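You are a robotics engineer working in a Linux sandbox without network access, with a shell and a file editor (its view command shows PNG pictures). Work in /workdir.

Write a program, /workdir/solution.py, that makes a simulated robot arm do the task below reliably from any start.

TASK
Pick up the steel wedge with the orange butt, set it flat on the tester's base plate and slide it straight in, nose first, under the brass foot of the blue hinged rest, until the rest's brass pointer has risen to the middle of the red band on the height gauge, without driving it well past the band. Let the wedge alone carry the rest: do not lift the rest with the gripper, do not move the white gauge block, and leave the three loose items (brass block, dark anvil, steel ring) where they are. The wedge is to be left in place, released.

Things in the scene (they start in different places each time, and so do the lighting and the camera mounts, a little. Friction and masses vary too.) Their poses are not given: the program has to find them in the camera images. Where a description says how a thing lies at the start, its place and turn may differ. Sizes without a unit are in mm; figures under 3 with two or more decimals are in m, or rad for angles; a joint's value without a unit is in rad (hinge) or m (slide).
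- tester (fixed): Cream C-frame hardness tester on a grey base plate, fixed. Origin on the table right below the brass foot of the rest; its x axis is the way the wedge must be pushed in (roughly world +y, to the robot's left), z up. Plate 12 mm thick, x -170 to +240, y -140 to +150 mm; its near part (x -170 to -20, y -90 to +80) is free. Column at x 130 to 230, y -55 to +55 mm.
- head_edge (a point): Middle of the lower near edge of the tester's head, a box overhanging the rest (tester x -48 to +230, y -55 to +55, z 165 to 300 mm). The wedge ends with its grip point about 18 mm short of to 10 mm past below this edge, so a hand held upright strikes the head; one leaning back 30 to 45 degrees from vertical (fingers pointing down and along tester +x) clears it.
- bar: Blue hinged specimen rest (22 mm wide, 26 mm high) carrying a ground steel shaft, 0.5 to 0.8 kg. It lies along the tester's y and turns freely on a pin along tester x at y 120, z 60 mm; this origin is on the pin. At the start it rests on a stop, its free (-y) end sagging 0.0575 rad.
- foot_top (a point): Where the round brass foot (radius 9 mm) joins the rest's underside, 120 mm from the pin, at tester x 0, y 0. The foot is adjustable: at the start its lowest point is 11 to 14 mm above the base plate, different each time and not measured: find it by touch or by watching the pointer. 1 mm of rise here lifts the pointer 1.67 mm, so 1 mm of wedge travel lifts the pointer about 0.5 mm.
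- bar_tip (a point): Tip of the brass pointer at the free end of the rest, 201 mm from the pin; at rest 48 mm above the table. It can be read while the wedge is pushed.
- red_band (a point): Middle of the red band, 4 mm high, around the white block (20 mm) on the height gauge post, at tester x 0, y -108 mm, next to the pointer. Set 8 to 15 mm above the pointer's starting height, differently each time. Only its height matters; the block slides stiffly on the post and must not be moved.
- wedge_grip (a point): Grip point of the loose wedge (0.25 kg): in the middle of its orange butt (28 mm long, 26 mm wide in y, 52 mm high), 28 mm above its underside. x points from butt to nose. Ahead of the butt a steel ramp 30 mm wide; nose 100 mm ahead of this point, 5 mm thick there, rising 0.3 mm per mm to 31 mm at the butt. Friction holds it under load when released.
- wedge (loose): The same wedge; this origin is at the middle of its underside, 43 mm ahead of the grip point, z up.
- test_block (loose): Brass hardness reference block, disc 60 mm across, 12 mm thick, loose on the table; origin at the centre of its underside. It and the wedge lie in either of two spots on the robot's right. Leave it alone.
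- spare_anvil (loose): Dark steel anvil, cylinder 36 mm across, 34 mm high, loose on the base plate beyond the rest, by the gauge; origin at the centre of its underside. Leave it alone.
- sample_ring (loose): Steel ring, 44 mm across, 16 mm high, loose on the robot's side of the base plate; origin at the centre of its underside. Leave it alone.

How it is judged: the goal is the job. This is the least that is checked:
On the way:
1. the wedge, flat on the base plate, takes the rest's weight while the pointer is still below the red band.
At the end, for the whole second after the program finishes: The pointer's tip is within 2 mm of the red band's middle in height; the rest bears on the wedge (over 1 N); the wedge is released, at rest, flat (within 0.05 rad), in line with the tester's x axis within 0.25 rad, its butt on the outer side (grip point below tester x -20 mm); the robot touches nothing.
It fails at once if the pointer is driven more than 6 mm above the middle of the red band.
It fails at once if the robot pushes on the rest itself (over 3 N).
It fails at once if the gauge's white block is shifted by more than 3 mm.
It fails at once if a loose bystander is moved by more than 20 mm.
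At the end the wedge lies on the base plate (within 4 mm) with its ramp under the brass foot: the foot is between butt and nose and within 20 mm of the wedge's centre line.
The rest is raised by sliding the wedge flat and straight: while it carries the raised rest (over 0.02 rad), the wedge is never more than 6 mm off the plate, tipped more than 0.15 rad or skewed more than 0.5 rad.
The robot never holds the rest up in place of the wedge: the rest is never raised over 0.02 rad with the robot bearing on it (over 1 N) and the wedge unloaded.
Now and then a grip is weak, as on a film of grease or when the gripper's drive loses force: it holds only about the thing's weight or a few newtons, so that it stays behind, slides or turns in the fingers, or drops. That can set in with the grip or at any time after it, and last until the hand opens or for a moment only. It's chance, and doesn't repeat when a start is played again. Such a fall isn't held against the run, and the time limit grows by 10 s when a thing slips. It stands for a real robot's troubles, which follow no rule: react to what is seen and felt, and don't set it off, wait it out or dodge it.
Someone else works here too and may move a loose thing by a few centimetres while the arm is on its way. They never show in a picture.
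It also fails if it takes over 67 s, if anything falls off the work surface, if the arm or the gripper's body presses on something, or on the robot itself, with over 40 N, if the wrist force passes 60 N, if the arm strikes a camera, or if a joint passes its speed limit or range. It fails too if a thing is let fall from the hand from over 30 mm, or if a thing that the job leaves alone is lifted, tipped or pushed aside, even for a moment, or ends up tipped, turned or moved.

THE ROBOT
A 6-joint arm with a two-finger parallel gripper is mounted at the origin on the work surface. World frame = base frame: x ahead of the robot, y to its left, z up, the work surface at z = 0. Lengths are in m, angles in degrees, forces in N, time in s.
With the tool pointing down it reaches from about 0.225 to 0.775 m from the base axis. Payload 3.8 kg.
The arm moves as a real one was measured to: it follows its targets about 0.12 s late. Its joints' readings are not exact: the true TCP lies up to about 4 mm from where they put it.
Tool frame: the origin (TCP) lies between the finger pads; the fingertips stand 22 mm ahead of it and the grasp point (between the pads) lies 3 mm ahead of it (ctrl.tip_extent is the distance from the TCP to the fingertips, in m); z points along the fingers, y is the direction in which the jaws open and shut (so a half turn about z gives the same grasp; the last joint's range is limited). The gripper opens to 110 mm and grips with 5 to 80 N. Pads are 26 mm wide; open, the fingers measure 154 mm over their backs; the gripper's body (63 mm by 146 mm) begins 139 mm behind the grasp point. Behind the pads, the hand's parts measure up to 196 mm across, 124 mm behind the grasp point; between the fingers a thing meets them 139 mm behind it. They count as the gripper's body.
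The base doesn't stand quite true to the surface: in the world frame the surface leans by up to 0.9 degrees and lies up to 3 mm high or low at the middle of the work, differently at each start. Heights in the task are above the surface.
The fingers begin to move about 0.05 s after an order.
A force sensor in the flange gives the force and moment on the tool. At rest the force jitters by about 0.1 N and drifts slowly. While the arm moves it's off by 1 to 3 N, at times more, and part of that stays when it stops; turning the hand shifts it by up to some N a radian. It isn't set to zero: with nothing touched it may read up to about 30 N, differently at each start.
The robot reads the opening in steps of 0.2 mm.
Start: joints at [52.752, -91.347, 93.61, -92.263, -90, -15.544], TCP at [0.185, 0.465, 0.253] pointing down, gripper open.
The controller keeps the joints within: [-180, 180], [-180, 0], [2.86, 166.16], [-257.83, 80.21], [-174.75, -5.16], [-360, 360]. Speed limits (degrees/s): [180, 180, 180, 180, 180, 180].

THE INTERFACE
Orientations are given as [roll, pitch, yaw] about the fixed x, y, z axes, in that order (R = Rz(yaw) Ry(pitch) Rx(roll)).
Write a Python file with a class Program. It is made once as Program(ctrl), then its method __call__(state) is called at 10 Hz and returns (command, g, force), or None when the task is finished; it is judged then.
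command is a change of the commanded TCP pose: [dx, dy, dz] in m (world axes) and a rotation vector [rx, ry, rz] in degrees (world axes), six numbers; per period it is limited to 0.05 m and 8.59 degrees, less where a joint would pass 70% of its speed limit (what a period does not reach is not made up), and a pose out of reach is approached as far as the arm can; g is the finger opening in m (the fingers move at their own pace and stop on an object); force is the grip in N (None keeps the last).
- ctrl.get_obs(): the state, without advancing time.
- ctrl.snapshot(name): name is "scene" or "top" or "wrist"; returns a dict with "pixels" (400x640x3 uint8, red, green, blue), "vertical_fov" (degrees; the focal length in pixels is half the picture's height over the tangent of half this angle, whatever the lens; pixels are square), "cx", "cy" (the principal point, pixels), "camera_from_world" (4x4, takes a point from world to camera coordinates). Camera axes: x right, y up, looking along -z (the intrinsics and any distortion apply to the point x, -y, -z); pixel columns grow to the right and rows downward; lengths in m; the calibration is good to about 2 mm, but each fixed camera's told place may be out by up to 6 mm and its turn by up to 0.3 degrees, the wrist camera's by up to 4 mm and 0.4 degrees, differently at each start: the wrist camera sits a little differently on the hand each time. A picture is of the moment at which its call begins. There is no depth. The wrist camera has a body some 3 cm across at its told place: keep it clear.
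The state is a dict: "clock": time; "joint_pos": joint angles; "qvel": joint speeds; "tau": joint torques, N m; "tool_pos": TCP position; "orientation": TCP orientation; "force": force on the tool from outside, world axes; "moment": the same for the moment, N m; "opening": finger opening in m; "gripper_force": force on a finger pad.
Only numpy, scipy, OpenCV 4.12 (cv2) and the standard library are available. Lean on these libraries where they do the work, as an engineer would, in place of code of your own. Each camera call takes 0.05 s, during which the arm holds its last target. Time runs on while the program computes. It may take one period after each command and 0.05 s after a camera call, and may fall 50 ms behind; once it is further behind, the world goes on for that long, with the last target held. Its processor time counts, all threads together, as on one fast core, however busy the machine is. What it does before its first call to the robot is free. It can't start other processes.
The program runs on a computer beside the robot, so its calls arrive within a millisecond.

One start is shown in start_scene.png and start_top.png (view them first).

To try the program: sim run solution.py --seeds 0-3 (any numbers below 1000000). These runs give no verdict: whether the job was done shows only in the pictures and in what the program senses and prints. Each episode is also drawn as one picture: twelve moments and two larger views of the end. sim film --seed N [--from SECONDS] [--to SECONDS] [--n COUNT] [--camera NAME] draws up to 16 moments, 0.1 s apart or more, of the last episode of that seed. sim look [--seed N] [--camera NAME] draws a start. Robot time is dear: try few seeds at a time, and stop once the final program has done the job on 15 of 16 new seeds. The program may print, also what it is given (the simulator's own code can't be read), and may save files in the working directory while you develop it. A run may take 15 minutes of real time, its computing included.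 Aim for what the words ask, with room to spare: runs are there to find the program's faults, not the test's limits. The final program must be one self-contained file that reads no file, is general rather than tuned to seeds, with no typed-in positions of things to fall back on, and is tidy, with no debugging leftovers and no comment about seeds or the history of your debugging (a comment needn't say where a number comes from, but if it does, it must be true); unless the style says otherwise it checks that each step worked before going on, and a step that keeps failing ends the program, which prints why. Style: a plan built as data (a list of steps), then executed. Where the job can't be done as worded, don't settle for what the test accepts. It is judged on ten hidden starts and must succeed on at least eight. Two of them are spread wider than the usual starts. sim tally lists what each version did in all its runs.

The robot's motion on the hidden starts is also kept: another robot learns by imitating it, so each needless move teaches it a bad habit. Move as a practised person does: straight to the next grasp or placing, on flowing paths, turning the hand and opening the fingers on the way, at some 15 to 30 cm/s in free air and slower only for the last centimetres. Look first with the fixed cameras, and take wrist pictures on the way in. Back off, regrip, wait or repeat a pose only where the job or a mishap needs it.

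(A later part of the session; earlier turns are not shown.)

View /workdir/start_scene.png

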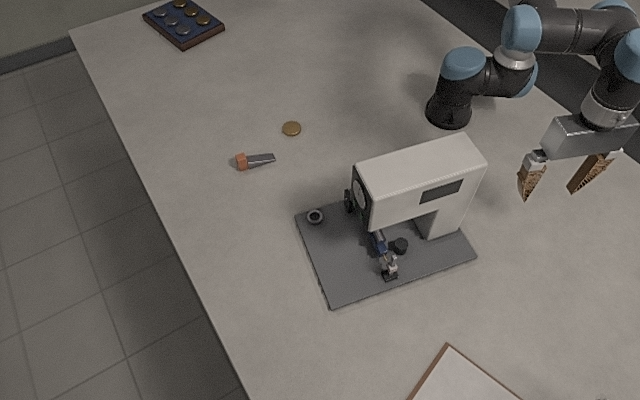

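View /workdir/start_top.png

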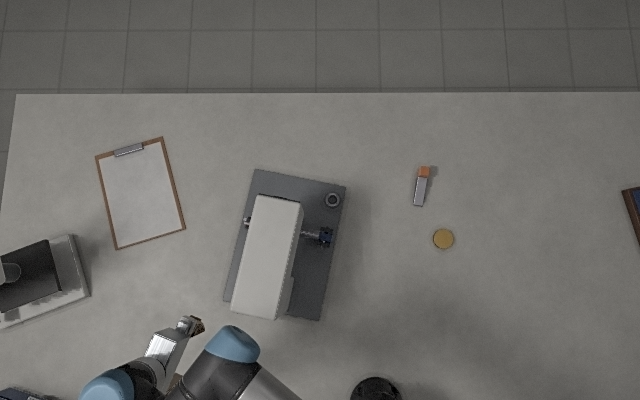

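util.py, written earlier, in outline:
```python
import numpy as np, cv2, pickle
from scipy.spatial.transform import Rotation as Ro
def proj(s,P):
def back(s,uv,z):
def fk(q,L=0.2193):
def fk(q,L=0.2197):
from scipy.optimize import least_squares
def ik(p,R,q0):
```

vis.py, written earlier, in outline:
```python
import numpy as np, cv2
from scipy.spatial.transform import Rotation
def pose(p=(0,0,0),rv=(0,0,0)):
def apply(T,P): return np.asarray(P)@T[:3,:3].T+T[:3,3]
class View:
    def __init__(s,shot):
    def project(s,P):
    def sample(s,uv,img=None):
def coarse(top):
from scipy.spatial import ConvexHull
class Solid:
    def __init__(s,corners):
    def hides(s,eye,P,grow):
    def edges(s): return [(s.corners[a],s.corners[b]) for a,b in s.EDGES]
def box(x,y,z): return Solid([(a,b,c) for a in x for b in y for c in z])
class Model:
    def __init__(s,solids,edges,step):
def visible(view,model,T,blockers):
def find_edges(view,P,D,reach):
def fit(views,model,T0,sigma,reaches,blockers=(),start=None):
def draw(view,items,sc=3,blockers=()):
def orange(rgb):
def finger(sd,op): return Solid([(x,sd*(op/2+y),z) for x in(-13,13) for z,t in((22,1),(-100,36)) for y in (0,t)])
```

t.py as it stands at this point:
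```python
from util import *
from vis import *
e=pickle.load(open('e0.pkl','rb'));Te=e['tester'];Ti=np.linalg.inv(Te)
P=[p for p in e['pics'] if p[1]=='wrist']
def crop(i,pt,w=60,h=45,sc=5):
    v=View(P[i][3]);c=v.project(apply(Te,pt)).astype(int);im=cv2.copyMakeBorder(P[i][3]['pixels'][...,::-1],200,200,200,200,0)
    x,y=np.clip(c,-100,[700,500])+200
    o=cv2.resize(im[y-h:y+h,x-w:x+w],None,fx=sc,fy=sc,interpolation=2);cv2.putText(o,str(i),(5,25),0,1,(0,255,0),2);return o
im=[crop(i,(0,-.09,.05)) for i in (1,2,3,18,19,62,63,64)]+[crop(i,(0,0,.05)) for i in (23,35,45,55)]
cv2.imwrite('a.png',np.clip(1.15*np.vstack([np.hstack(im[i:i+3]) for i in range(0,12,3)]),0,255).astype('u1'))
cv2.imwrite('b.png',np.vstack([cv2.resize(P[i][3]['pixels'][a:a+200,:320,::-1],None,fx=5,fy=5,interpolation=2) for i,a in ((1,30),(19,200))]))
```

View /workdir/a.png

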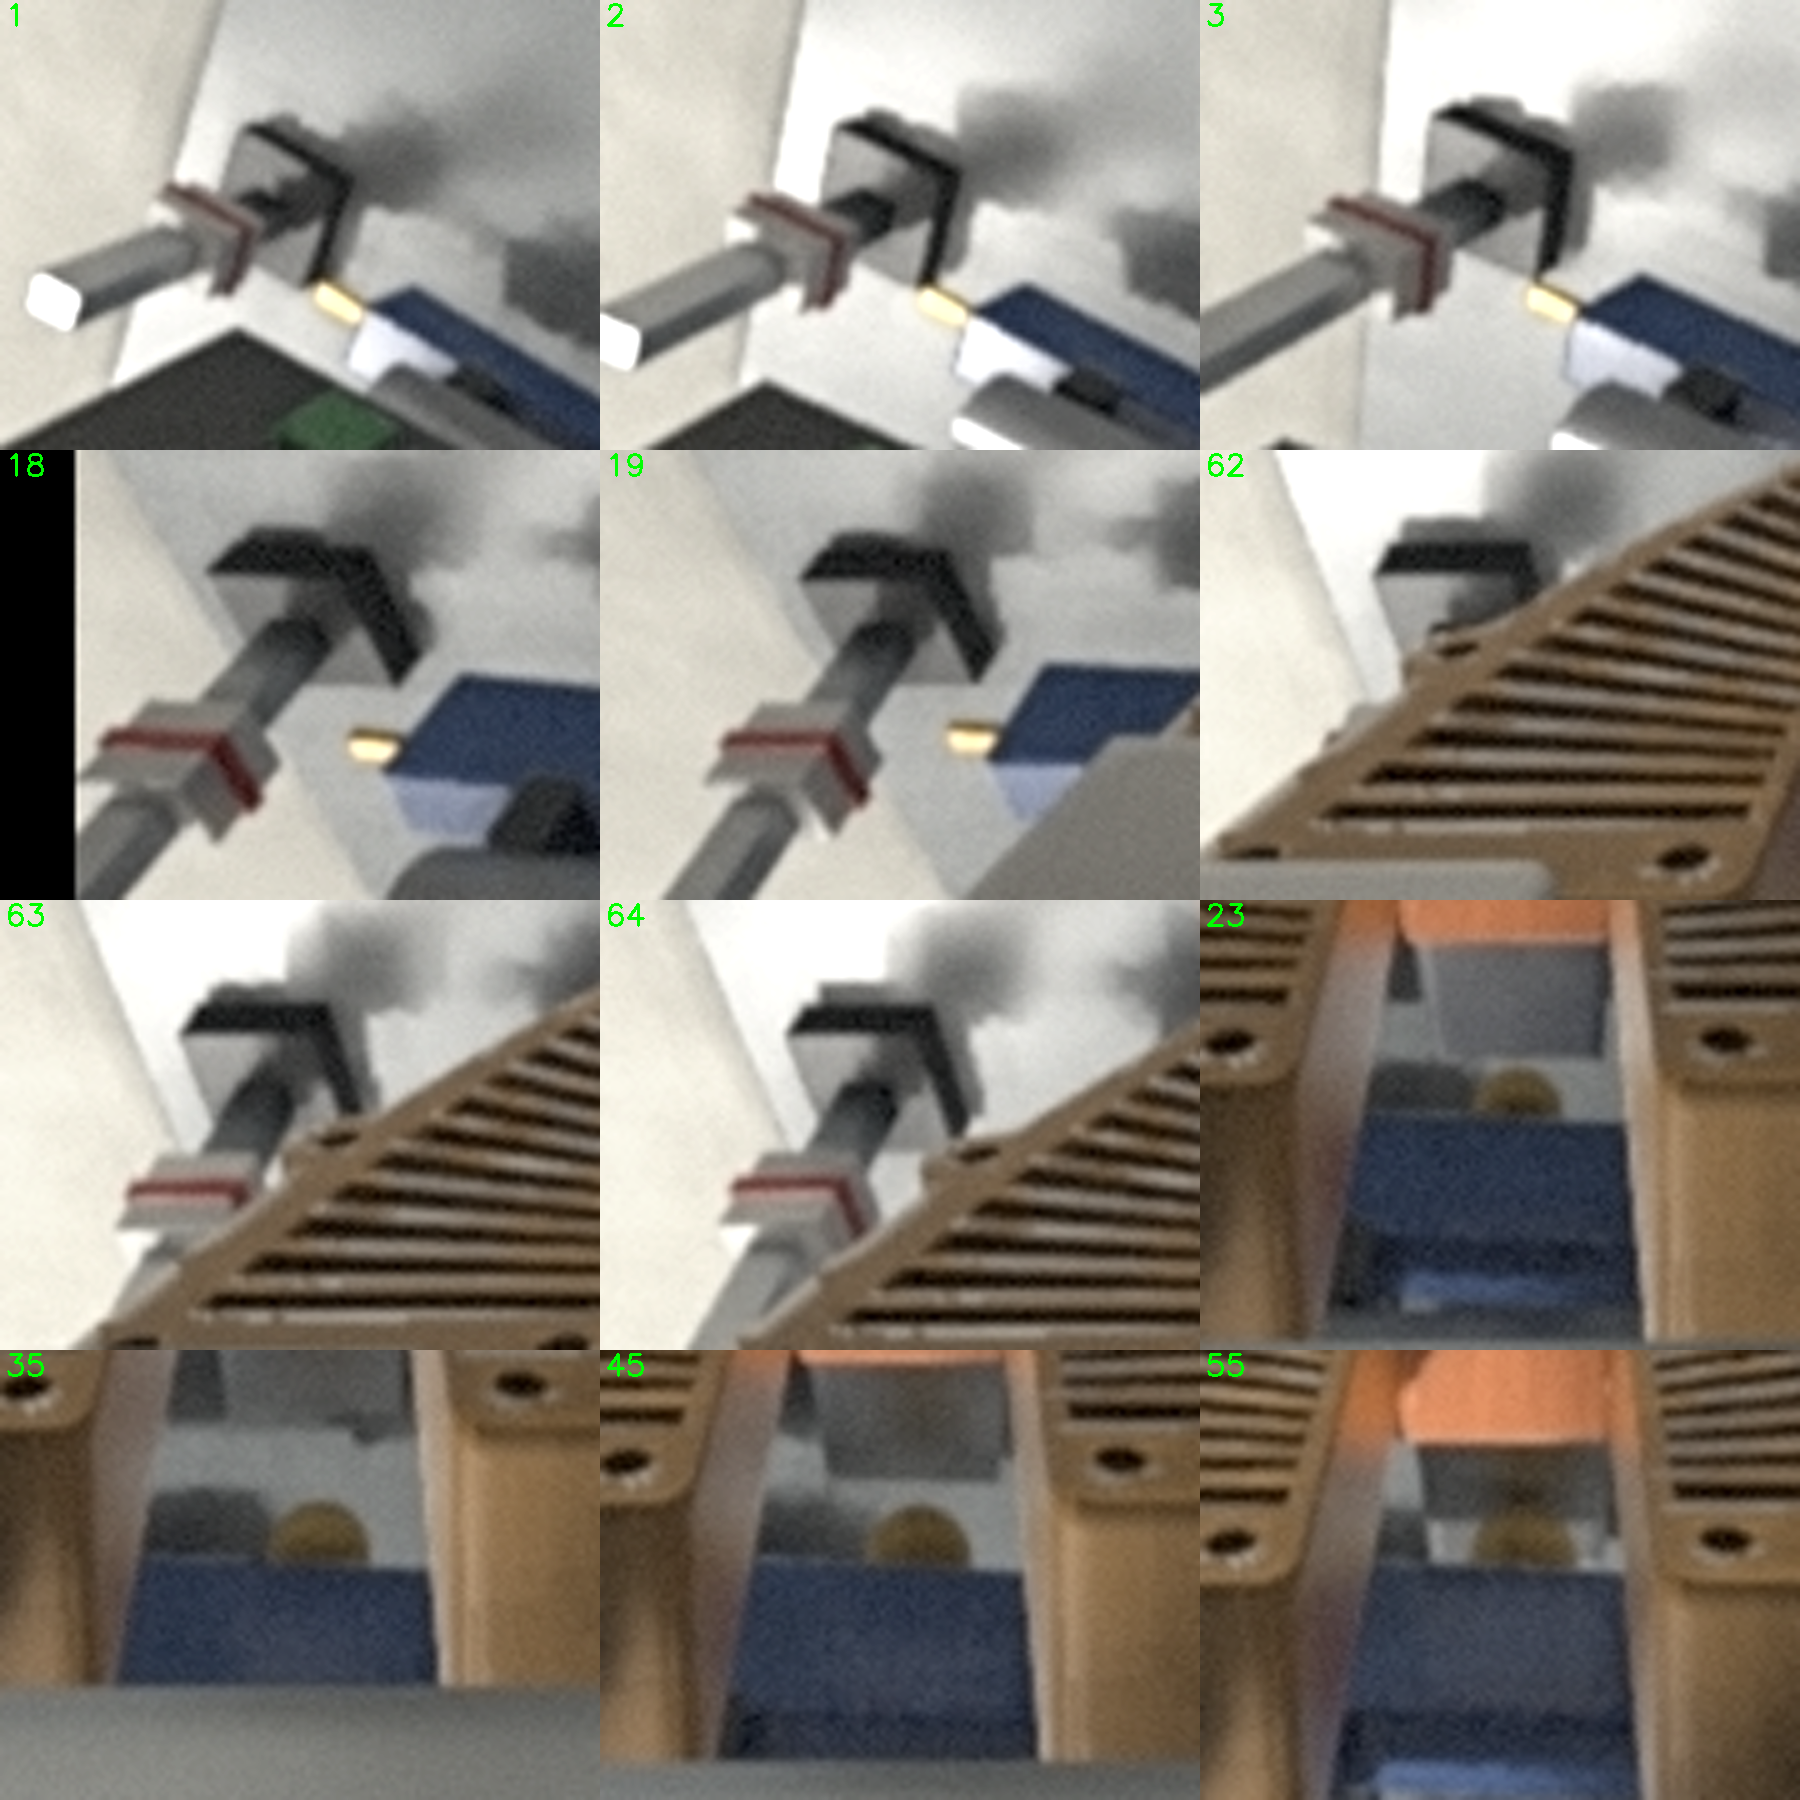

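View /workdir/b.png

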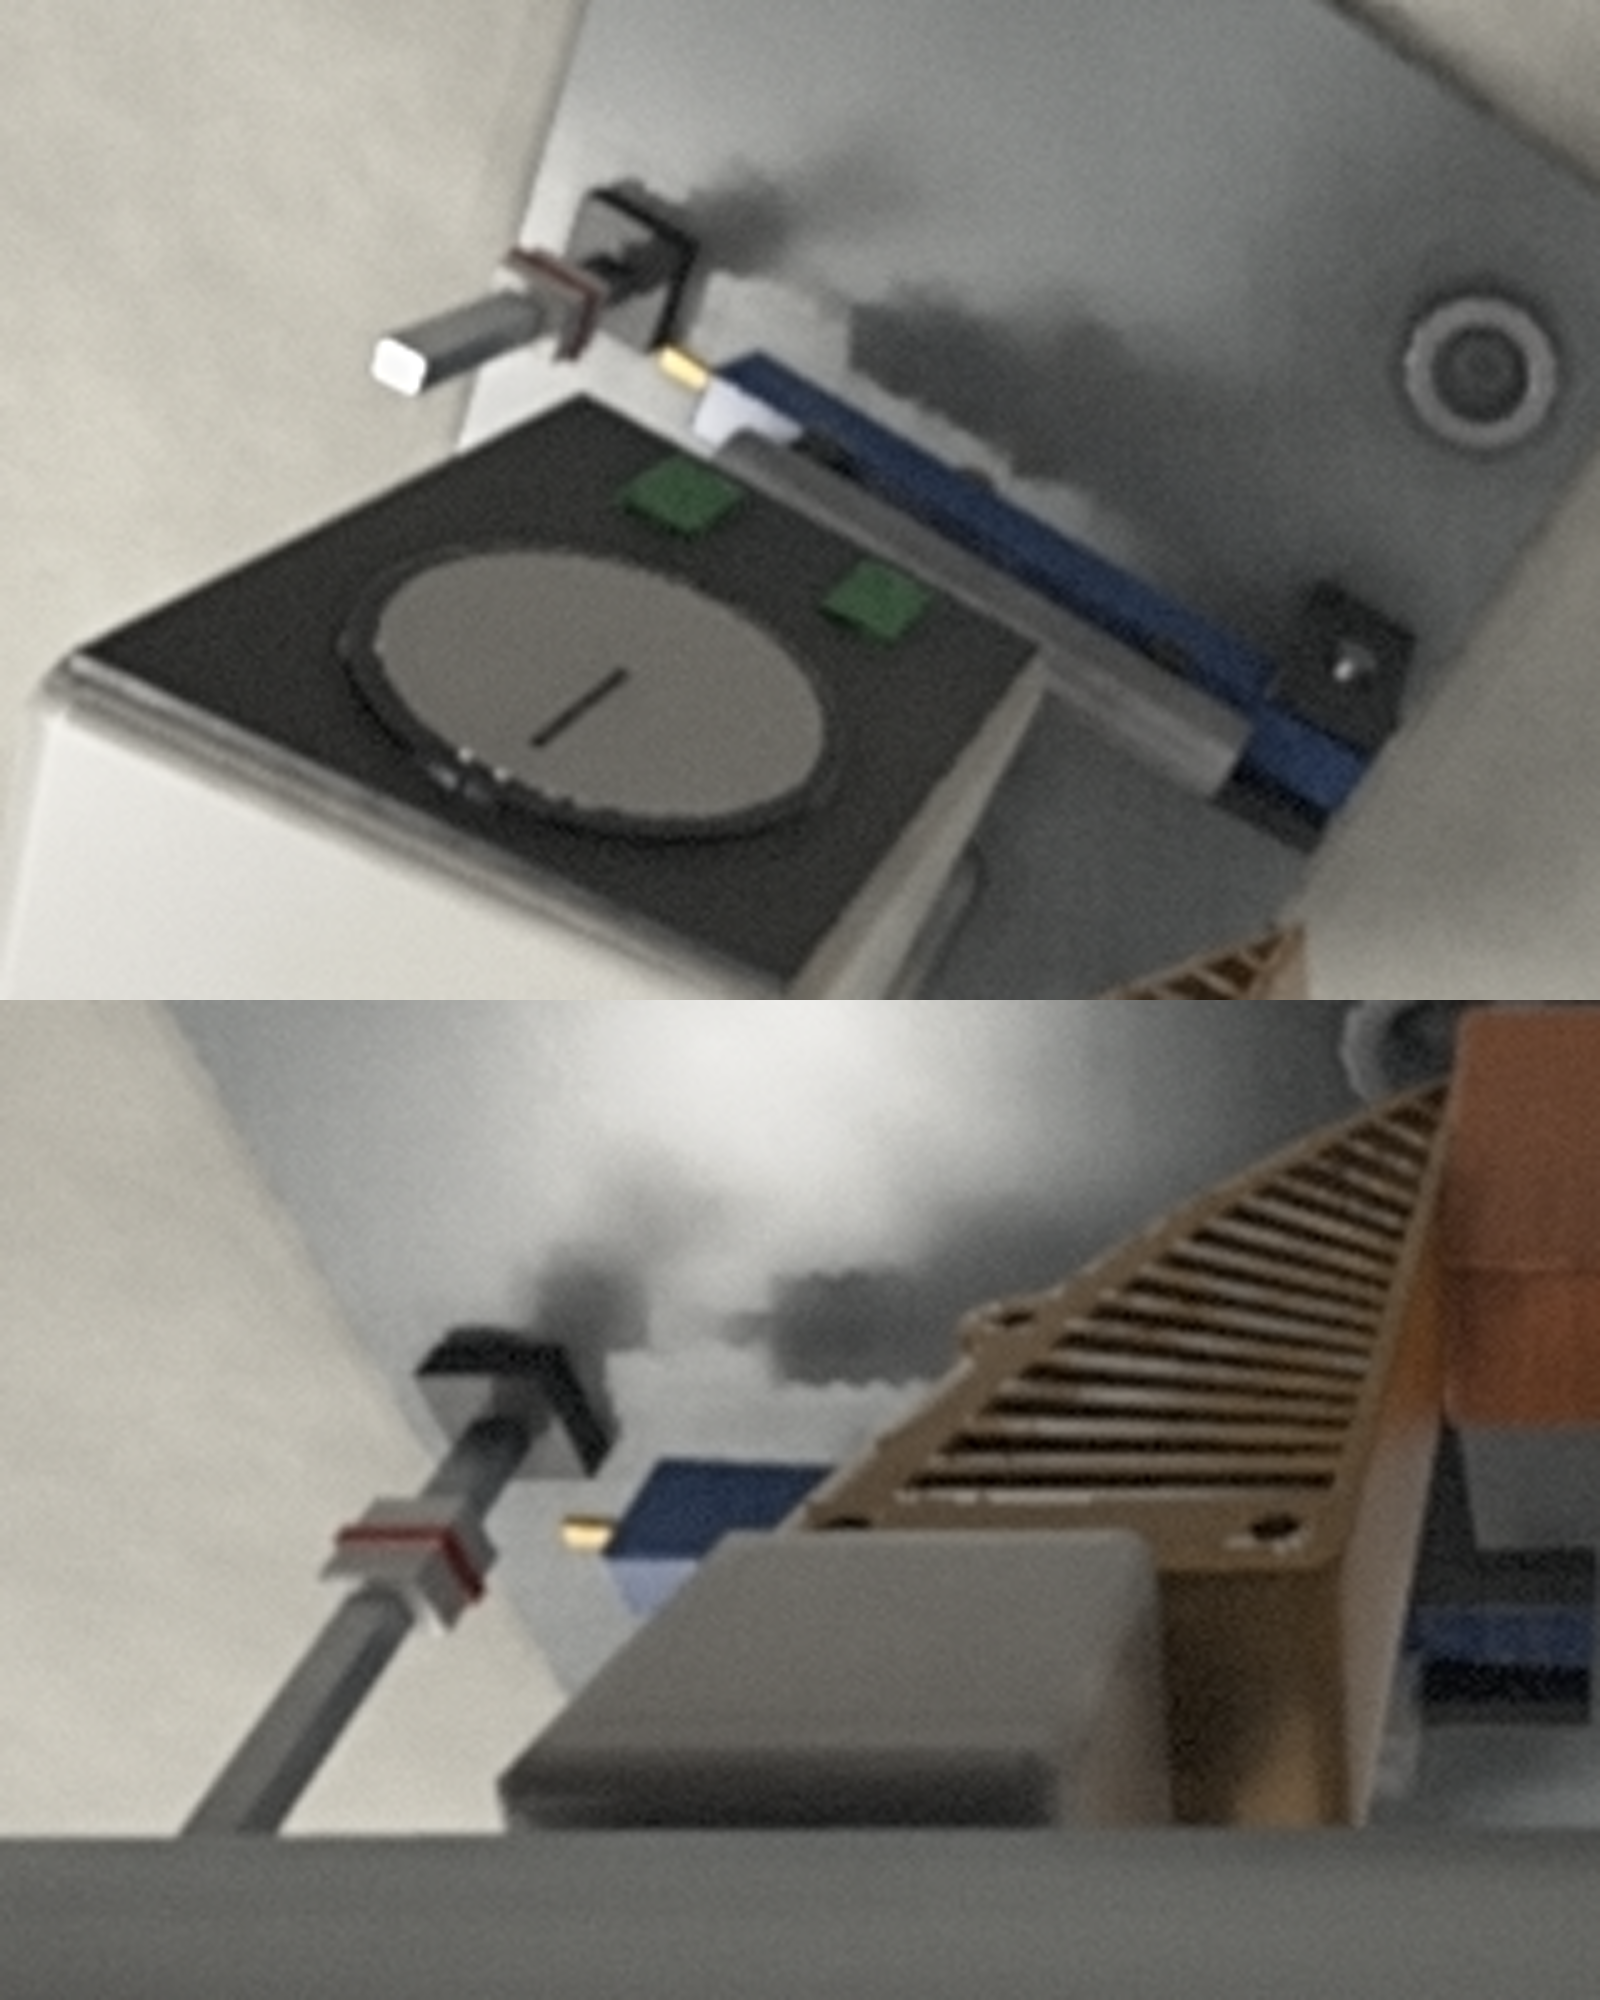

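```bash
cd /workdir; cat > t.py <<'E'
from util import *
from vis import *
inv=np.linalg.inv
e=pickle.load(open('e0.pkl','rb'));Te=e['tester']
P=[p for p in e['pics'] if p[1]=='wrist']
def view(i):
    v=View(P[i][3]);v.H=tool(P[i][2]);v.T=v.T@v.H@e['cal']@inv(v.H);v.eye=inv(v.T)[:3,3];op=P[i][2]['opening']*1e3
    v.block=[(finger(sd,op),v.H) for sd in(-1,1)]+[(box((-17,17),(sd*(op/2+10),sd*(op/2+50)),(-140,-103)),v.H) for sd in(-1,1)]+[(box((-31,31),(-90,90),(-200,-136)),v.H)]
    return v
B=pose((0,.12,.06),(.0575,0,0))
bar=Solid(apply(B,box((-11,11),(-185,10),(-13,13)).corners)*1000)
M=Model([PLATE,HEAD,bar],PLATE.edges()+bar.edges(),.006)
Ts={};T=Te
for i in (1,2,3,4,17,18,19,20,63,64):
    v=view(i);T,q,n=fit([v],M,Te,[.01,.01,.004,.01,.01,.02],(8,5,3,2),v.block,T);Ts[i]=T
    E=inv(Te)@T;print(i,E[:3,3]*1000,Ro.from_matrix(E[:3,:3]).as_rotvec(True),q,n)
def px(i,x,y,x0,y0):
    v=View(P[i][3]);c=v.project(apply(Te,(0,-.09,.05))).astype(int);return np.array([(x-x0+.5)/5-.5-60+c[0],(y-y0+.5)/5-.5-45+c[1]])
off={1:(0,0),2:(600,0),3:(1200,0),18:(0,450),19:(600,450),63:(0,900),64:(600,900)}
pts={'base top front left':{1:(240,130),2:(835,126),3:(1432,116),18:(208,573),19:(800,580),64:(786,1034)},
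'base top front right':{1:(337,190),2:(944,180),3:(1548,164),18:(335,583),19:(912,583),64:(908,1034)},
'base top back right':{1:(305,284),2:(918,280),3:(1538,268),18:(398,686),19:(978,682),64:(958,1138)},
'bar low':{1:(413,286),2:(1028,282),3:(1641,273),18:(462,674),19:(1045,665)},
'bar top':{1:(366,310),2:(972,312),3:(1578,318),18:(385,772),19:(991,762)},
'band fr':{1:(251,230),2:(840,238),3:(1433,238),18:(217,745),19:(828,742),64:(843,1187)},
'band fl':{1:(166,187),2:(748,196),3:(1330,203),18:(102,738),19:(723,740),64:(731,1187)},
'band br':{18:(256,804),19:(862,798),3:(1428,308),2:(828,305),1:(229,291)},
'tip':{1:(316,290),2:(920,290),3:(1528,290),18:(350,738),19:(948,731)}}
for n,o in pts.items():
    V={i:view(i) for i in o}
    s=least_squares(lambda p:np.concatenate([V[i].project(apply(Ts[i],p))-px(i,*o[i],*off[i]) for i in o]),[0,-.1,.05]);print(n,s.x*1000,np.abs(s.fun).max())
v=view(1)
for n,(x,y) in {'brk1':(1322,578),'brk2':(1417,640),'brk3':(1395,728),'post':(398,365)}.items():
    uv=np.array([(x+.5)/5-.5,(y+.5)/5-.5+30]);d=v.T[:3,:3].T@np.r_[(uv-v.c)*[1,-1]/v.f,-1]
    print(n,[(apply(inv(Ts[1]),v.eye+d*(z-v.eye[2])/d[2])*1000).round() for z in (.01,.07,.13)])
cv2.imwrite('a.png',np.vstack([draw(view(i),[(M,Ts[i])],3,view(i).block)[a:a+800] for i,a in((1,0),(19,380))]))
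# bar edge in the push
T=Ts[20]
for i in list(range(21,60,2))+[56,58]:
    v=view(i);Pp=apply(B,np.array([(-.011,y,-.013) for y in np.linspace(-.138,-.108,12)]));W=apply(T,Pp)
    uv,n,of,g=find_edges(v,W,np.tile((T@B)[:3,1],(12,1)),4);s=((v.project(W+1e-4*T[:3,2])-uv)*n).sum(1)/.1
    G,q,nn=fit([v],WEDGE,v.H@inv(np.array([[.927,0,.375,-.0101],[0,-1,0,0],[.375,0,-.927,.0358],[0,0,0,1]])),[.003,.003,.003,.02,.05,.02],(4,3,2),v.block)
    E=inv(G)@v.H
    print(i,P[i][0],np.median(of/s).round(2),np.std(of/s).round(2),s.mean().round(2),g.mean().round(2),'  hand',(E[:3,3]*1000).round(1),np.degrees(np.arcsin(E[0,2])).round(2),round(q,2),nn)
E
python3 t.py
```

View /workdir/a.png

```text
1 [ 3.6364 -0.0137 -4.3538] [-0.325  -0.4593 -0.5051] 0.4228149652481079 94
2 [ 2.1649 -1.9646 -2.9681] [-0.3411 -0.1418 -1.7431] 0.41545793414115906 107
3 [ 3.3969 -7.7845 -6.7617] [ 0.8035 -0.0907 -1.4838] 0.353954941034317 112
4 [  6.9051 -13.4587 -14.6096] [ 0.0637 -0.0083 -1.6168] 0.32699644565582275 91
17 [  7.544  -10.5295 -17.5408] [ 0.2236  0.3052 -1.3235] 0.26301804184913635 58
18 [  4.1305  -2.5649 -11.9791] [ 0.2516  0.248  -0.9225] 0.28417646884918213 63
19 [  3.8794   2.6204 -10.3558] [0.3072 0.072  0.1535] 0.2934197187423706 72
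20 [ 7.5843  2.7368 -7.2654] [ 0.0451 -0.1457  0.219 ] 0.43350541591644287 62
63 [  6.9492   4.412  -11.2851] [-0.185   0.0722 -0.5578] 0.34035724401474 70
64 [  7.6784   4.6263 -13.7867] [-0.5041 -0.0321 -0.2757] 0.3667715787887573 75
base top front left [ -17.2393 -115.0786   43.9637] 9.164028307338384
base top front right [-18.3243 -88.8474  45.139 ] 9.276269069370812
base top back right [ 14.3054 -87.7629  43.7659] 7.922585172180561
bar low [-12.19   -54.4929  61.4746] 5.146179842122038
bar top [-11.0888 -55.3076  84.1425] 6.193093077511364
band fr [-11.2186 -90.7662  79.8379] 9.583938063746302
band fl [ -10.4425 -111.7759   79.8   ] 10.411472287079704
band br [  6.0931 -87.2704  81.536 ] 6.1223368453980385
tip [ -1.9247 -73.0795  70.9915] 5.667585310976747
brk1 [array([-18., 104.,  15.]), array([-44., 100.,  75.]), array([-71.,  97., 135.])]
brk2 [array([-16., 140.,  15.]), array([-43., 132.,  75.]), array([-70., 124., 135.])]
brk3 [array([ 16., 150.,  15.]), array([-15., 141.,  75.]), array([-45., 131., 135.])]
post [array([  79., -162.,   12.]), array([  41., -133.,   73.]), array([   2., -104.,  133.])]
21 carry 1.37 1.14 -0.73 0.23   hand [-10.5  -0.2  35.9] 22.29 0.79 31
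23 carry 2.31 1.09 -0.87 0.14   hand [-10.1  -0.3  34.7] 22.9 0.7 30
25 push 1.34 1.91 -1.03 0.07   hand [-9.6  0.2 34.3] 22.86 0.77 30
27 push 0.03 2.01 -1.03 0.08   hand [-9.2 -0.2 34. ] 23.17 0.8 30
29 push 0.94 1.86 -1.03 0.07   hand [-9.4 -0.1 34.2] 22.58 0.87 30
31 push 1.5 1.45 -1.03 0.07   hand [-10.2  -0.2  34.8] 22.61 0.87 30
33 push 0.6 2.34 -1.03 0.07   hand [-9.7  0.1 34.4] 22.69 0.86 30
35 push 0.34 1.81 -1.03 0.05   hand [-9.8  0.2 34.5] 22.61 0.83 30
37 push 0.53 1.63 -1.03 0.04   hand [-9.4  0.4 34.1] 22.65 0.87 30
39 push -0.24 1.6 -1.03 0.03   hand [-8.9  0.2 33.8] 22.89 0.86 31
41 push 0.03 1.56 -1.03 0.04   hand [-9.3  0.3 34.1] 22.77 0.88 30
43 push -2.99 1.93 -1.03 0.17   hand [-9.3  0.2 34.1] 22.47 0.88 30
45 push -0.61 0.28 -1.03 0.16   hand [-9.7  0.2 34.4] 22.57 0.83 30
47 push 1.87 1.53 -1.03 0.15   hand [-9.5  0.1 34.2] 22.96 0.87 30
49 push 1.72 0.68 -1.03 0.15   hand [-9.6  0.  34.4] 22.62 0.78 30
51 push 1.84 1.78 -1.03 0.1   hand [-9.8  0.  34.5] 22.74 0.84 30
53 push 0.32 0.92 -1.03 0.06   hand [-9.2 -0.2 34. ] 23.24 0.88 30
55 push -1.1 0.92 -1.03 0.06   hand [-8.8 -0.3 33.7] 22.99 0.89 30
57 open 0.62 2.1 -1.02 0.1   hand [-6.9 -0.4 32.2] 21.95 0.87 82
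59 retreat 1.05 1.5 -1.0 0.06   hand [-6.5 -0.5 34.1] 22.46 0.84 82
56 open 0.7 2.07 -1.02 0.09   hand [-9.  -0.3 33.8] 22.94 0.95 30
58 retreat 0.44 1.89 -1.02 0.11   hand [-6.6 -0.4 31.8] 21.76 0.86 82
```

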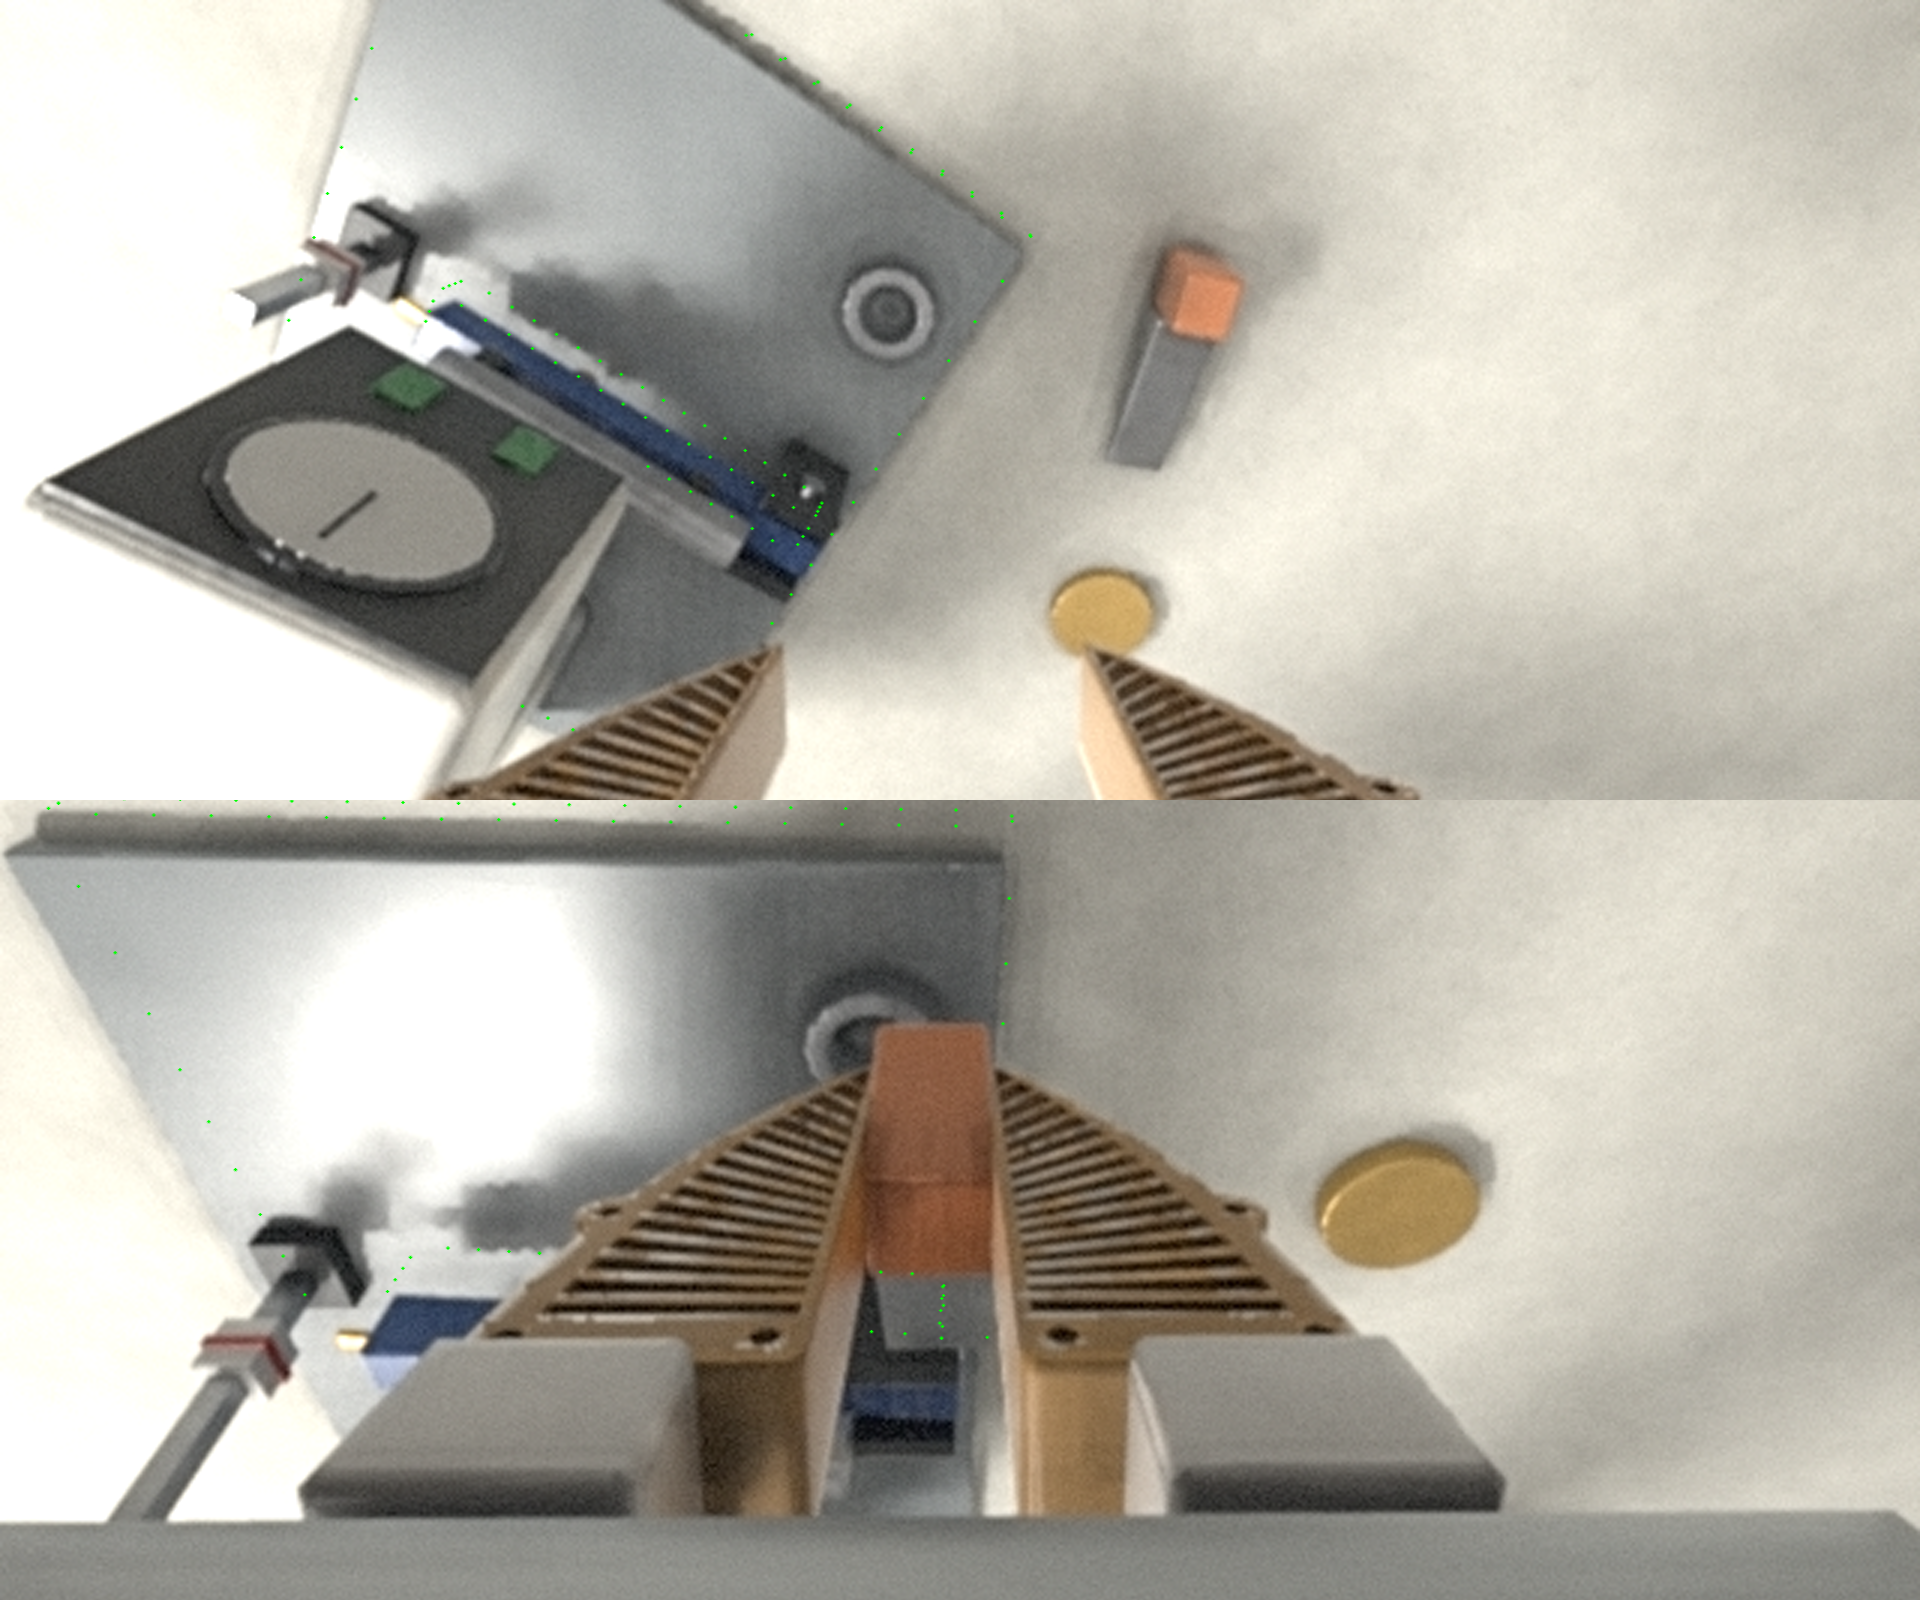

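```bash
cd /workdir; python3 - <<'E'
s=open('t.py').read()
a=s.index('for i in (1,2,3,4,17');b=s.index('def px')
s=s[:a]+'Ts={i:Te for i in range(70)}\n'+s[b:s.index('v=view(1)')]
s+='''
for n,o in {'plate fl':{19:(6/3,(853-800+380)/3),64:(28*640/600,(783-675)*400/375)},'plate fr':{1:(1022/3,250/3),19:(1002/3,(860-800+380)/3)}}.items():
    V={i:view(i) for i in o}
    for i in o:
        v=V[i];d=v.T[:3,:3].T@np.r_[(np.array(o[i])-.33-v.c)*[1,-1]/v.f,-1];print(n,i,(apply(inv(Te),v.eye+d*(.008-v.eye[2])/d[2])*1000).round())
o=[]
for i in (2,19,35,55):
    rgb=P[i][3]['pixels'].astype('f4');r,g,b=cv2.split(np.log(rgb+10))
    o.append(np.hstack([np.clip((b-r)*300+50,0,255),np.clip((r-g)*300+50,0,255),np.clip((r-2*g+b)*300+50,0,255)]))
cv2.imwrite('a.png',np.vstack(o).astype('u1'))
'''
open('t2.py','w').write(s)
E
python3 t2.py
```

View /workdir/a.png

```text
base top front left [  -9.2058 -120.5315   28.1735] 0.7131427874889198
base top front right [-10.9175 -92.9136  30.5319] 1.9428701265756985
base top back right [ 22.9674 -92.7744  28.4203] 0.9128786783830378
bar low [ -2.4457 -61.1323  44.9306] 0.6666014184267226
bar top [ -1.3295 -62.0606  68.1659] 0.5644272804121897
band fr [ -3.2773 -95.343   65.3132] 0.5414720273281546
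band fl [  -1.9719 -117.5108   64.452 ] 0.873006479755162
band br [ 16.6565 -95.8339  64.5439] 0.8337827678292626
tip [  8.2243 -80.7441  54.1729] 1.0375831789366146
plate fl 19 [-156. -147.    8.]
plate fl 64 [-138. -190.    8.]
plate fr 1 [-159.  151.    8.]
plate fr 19 [-158.  149.    8.]
```

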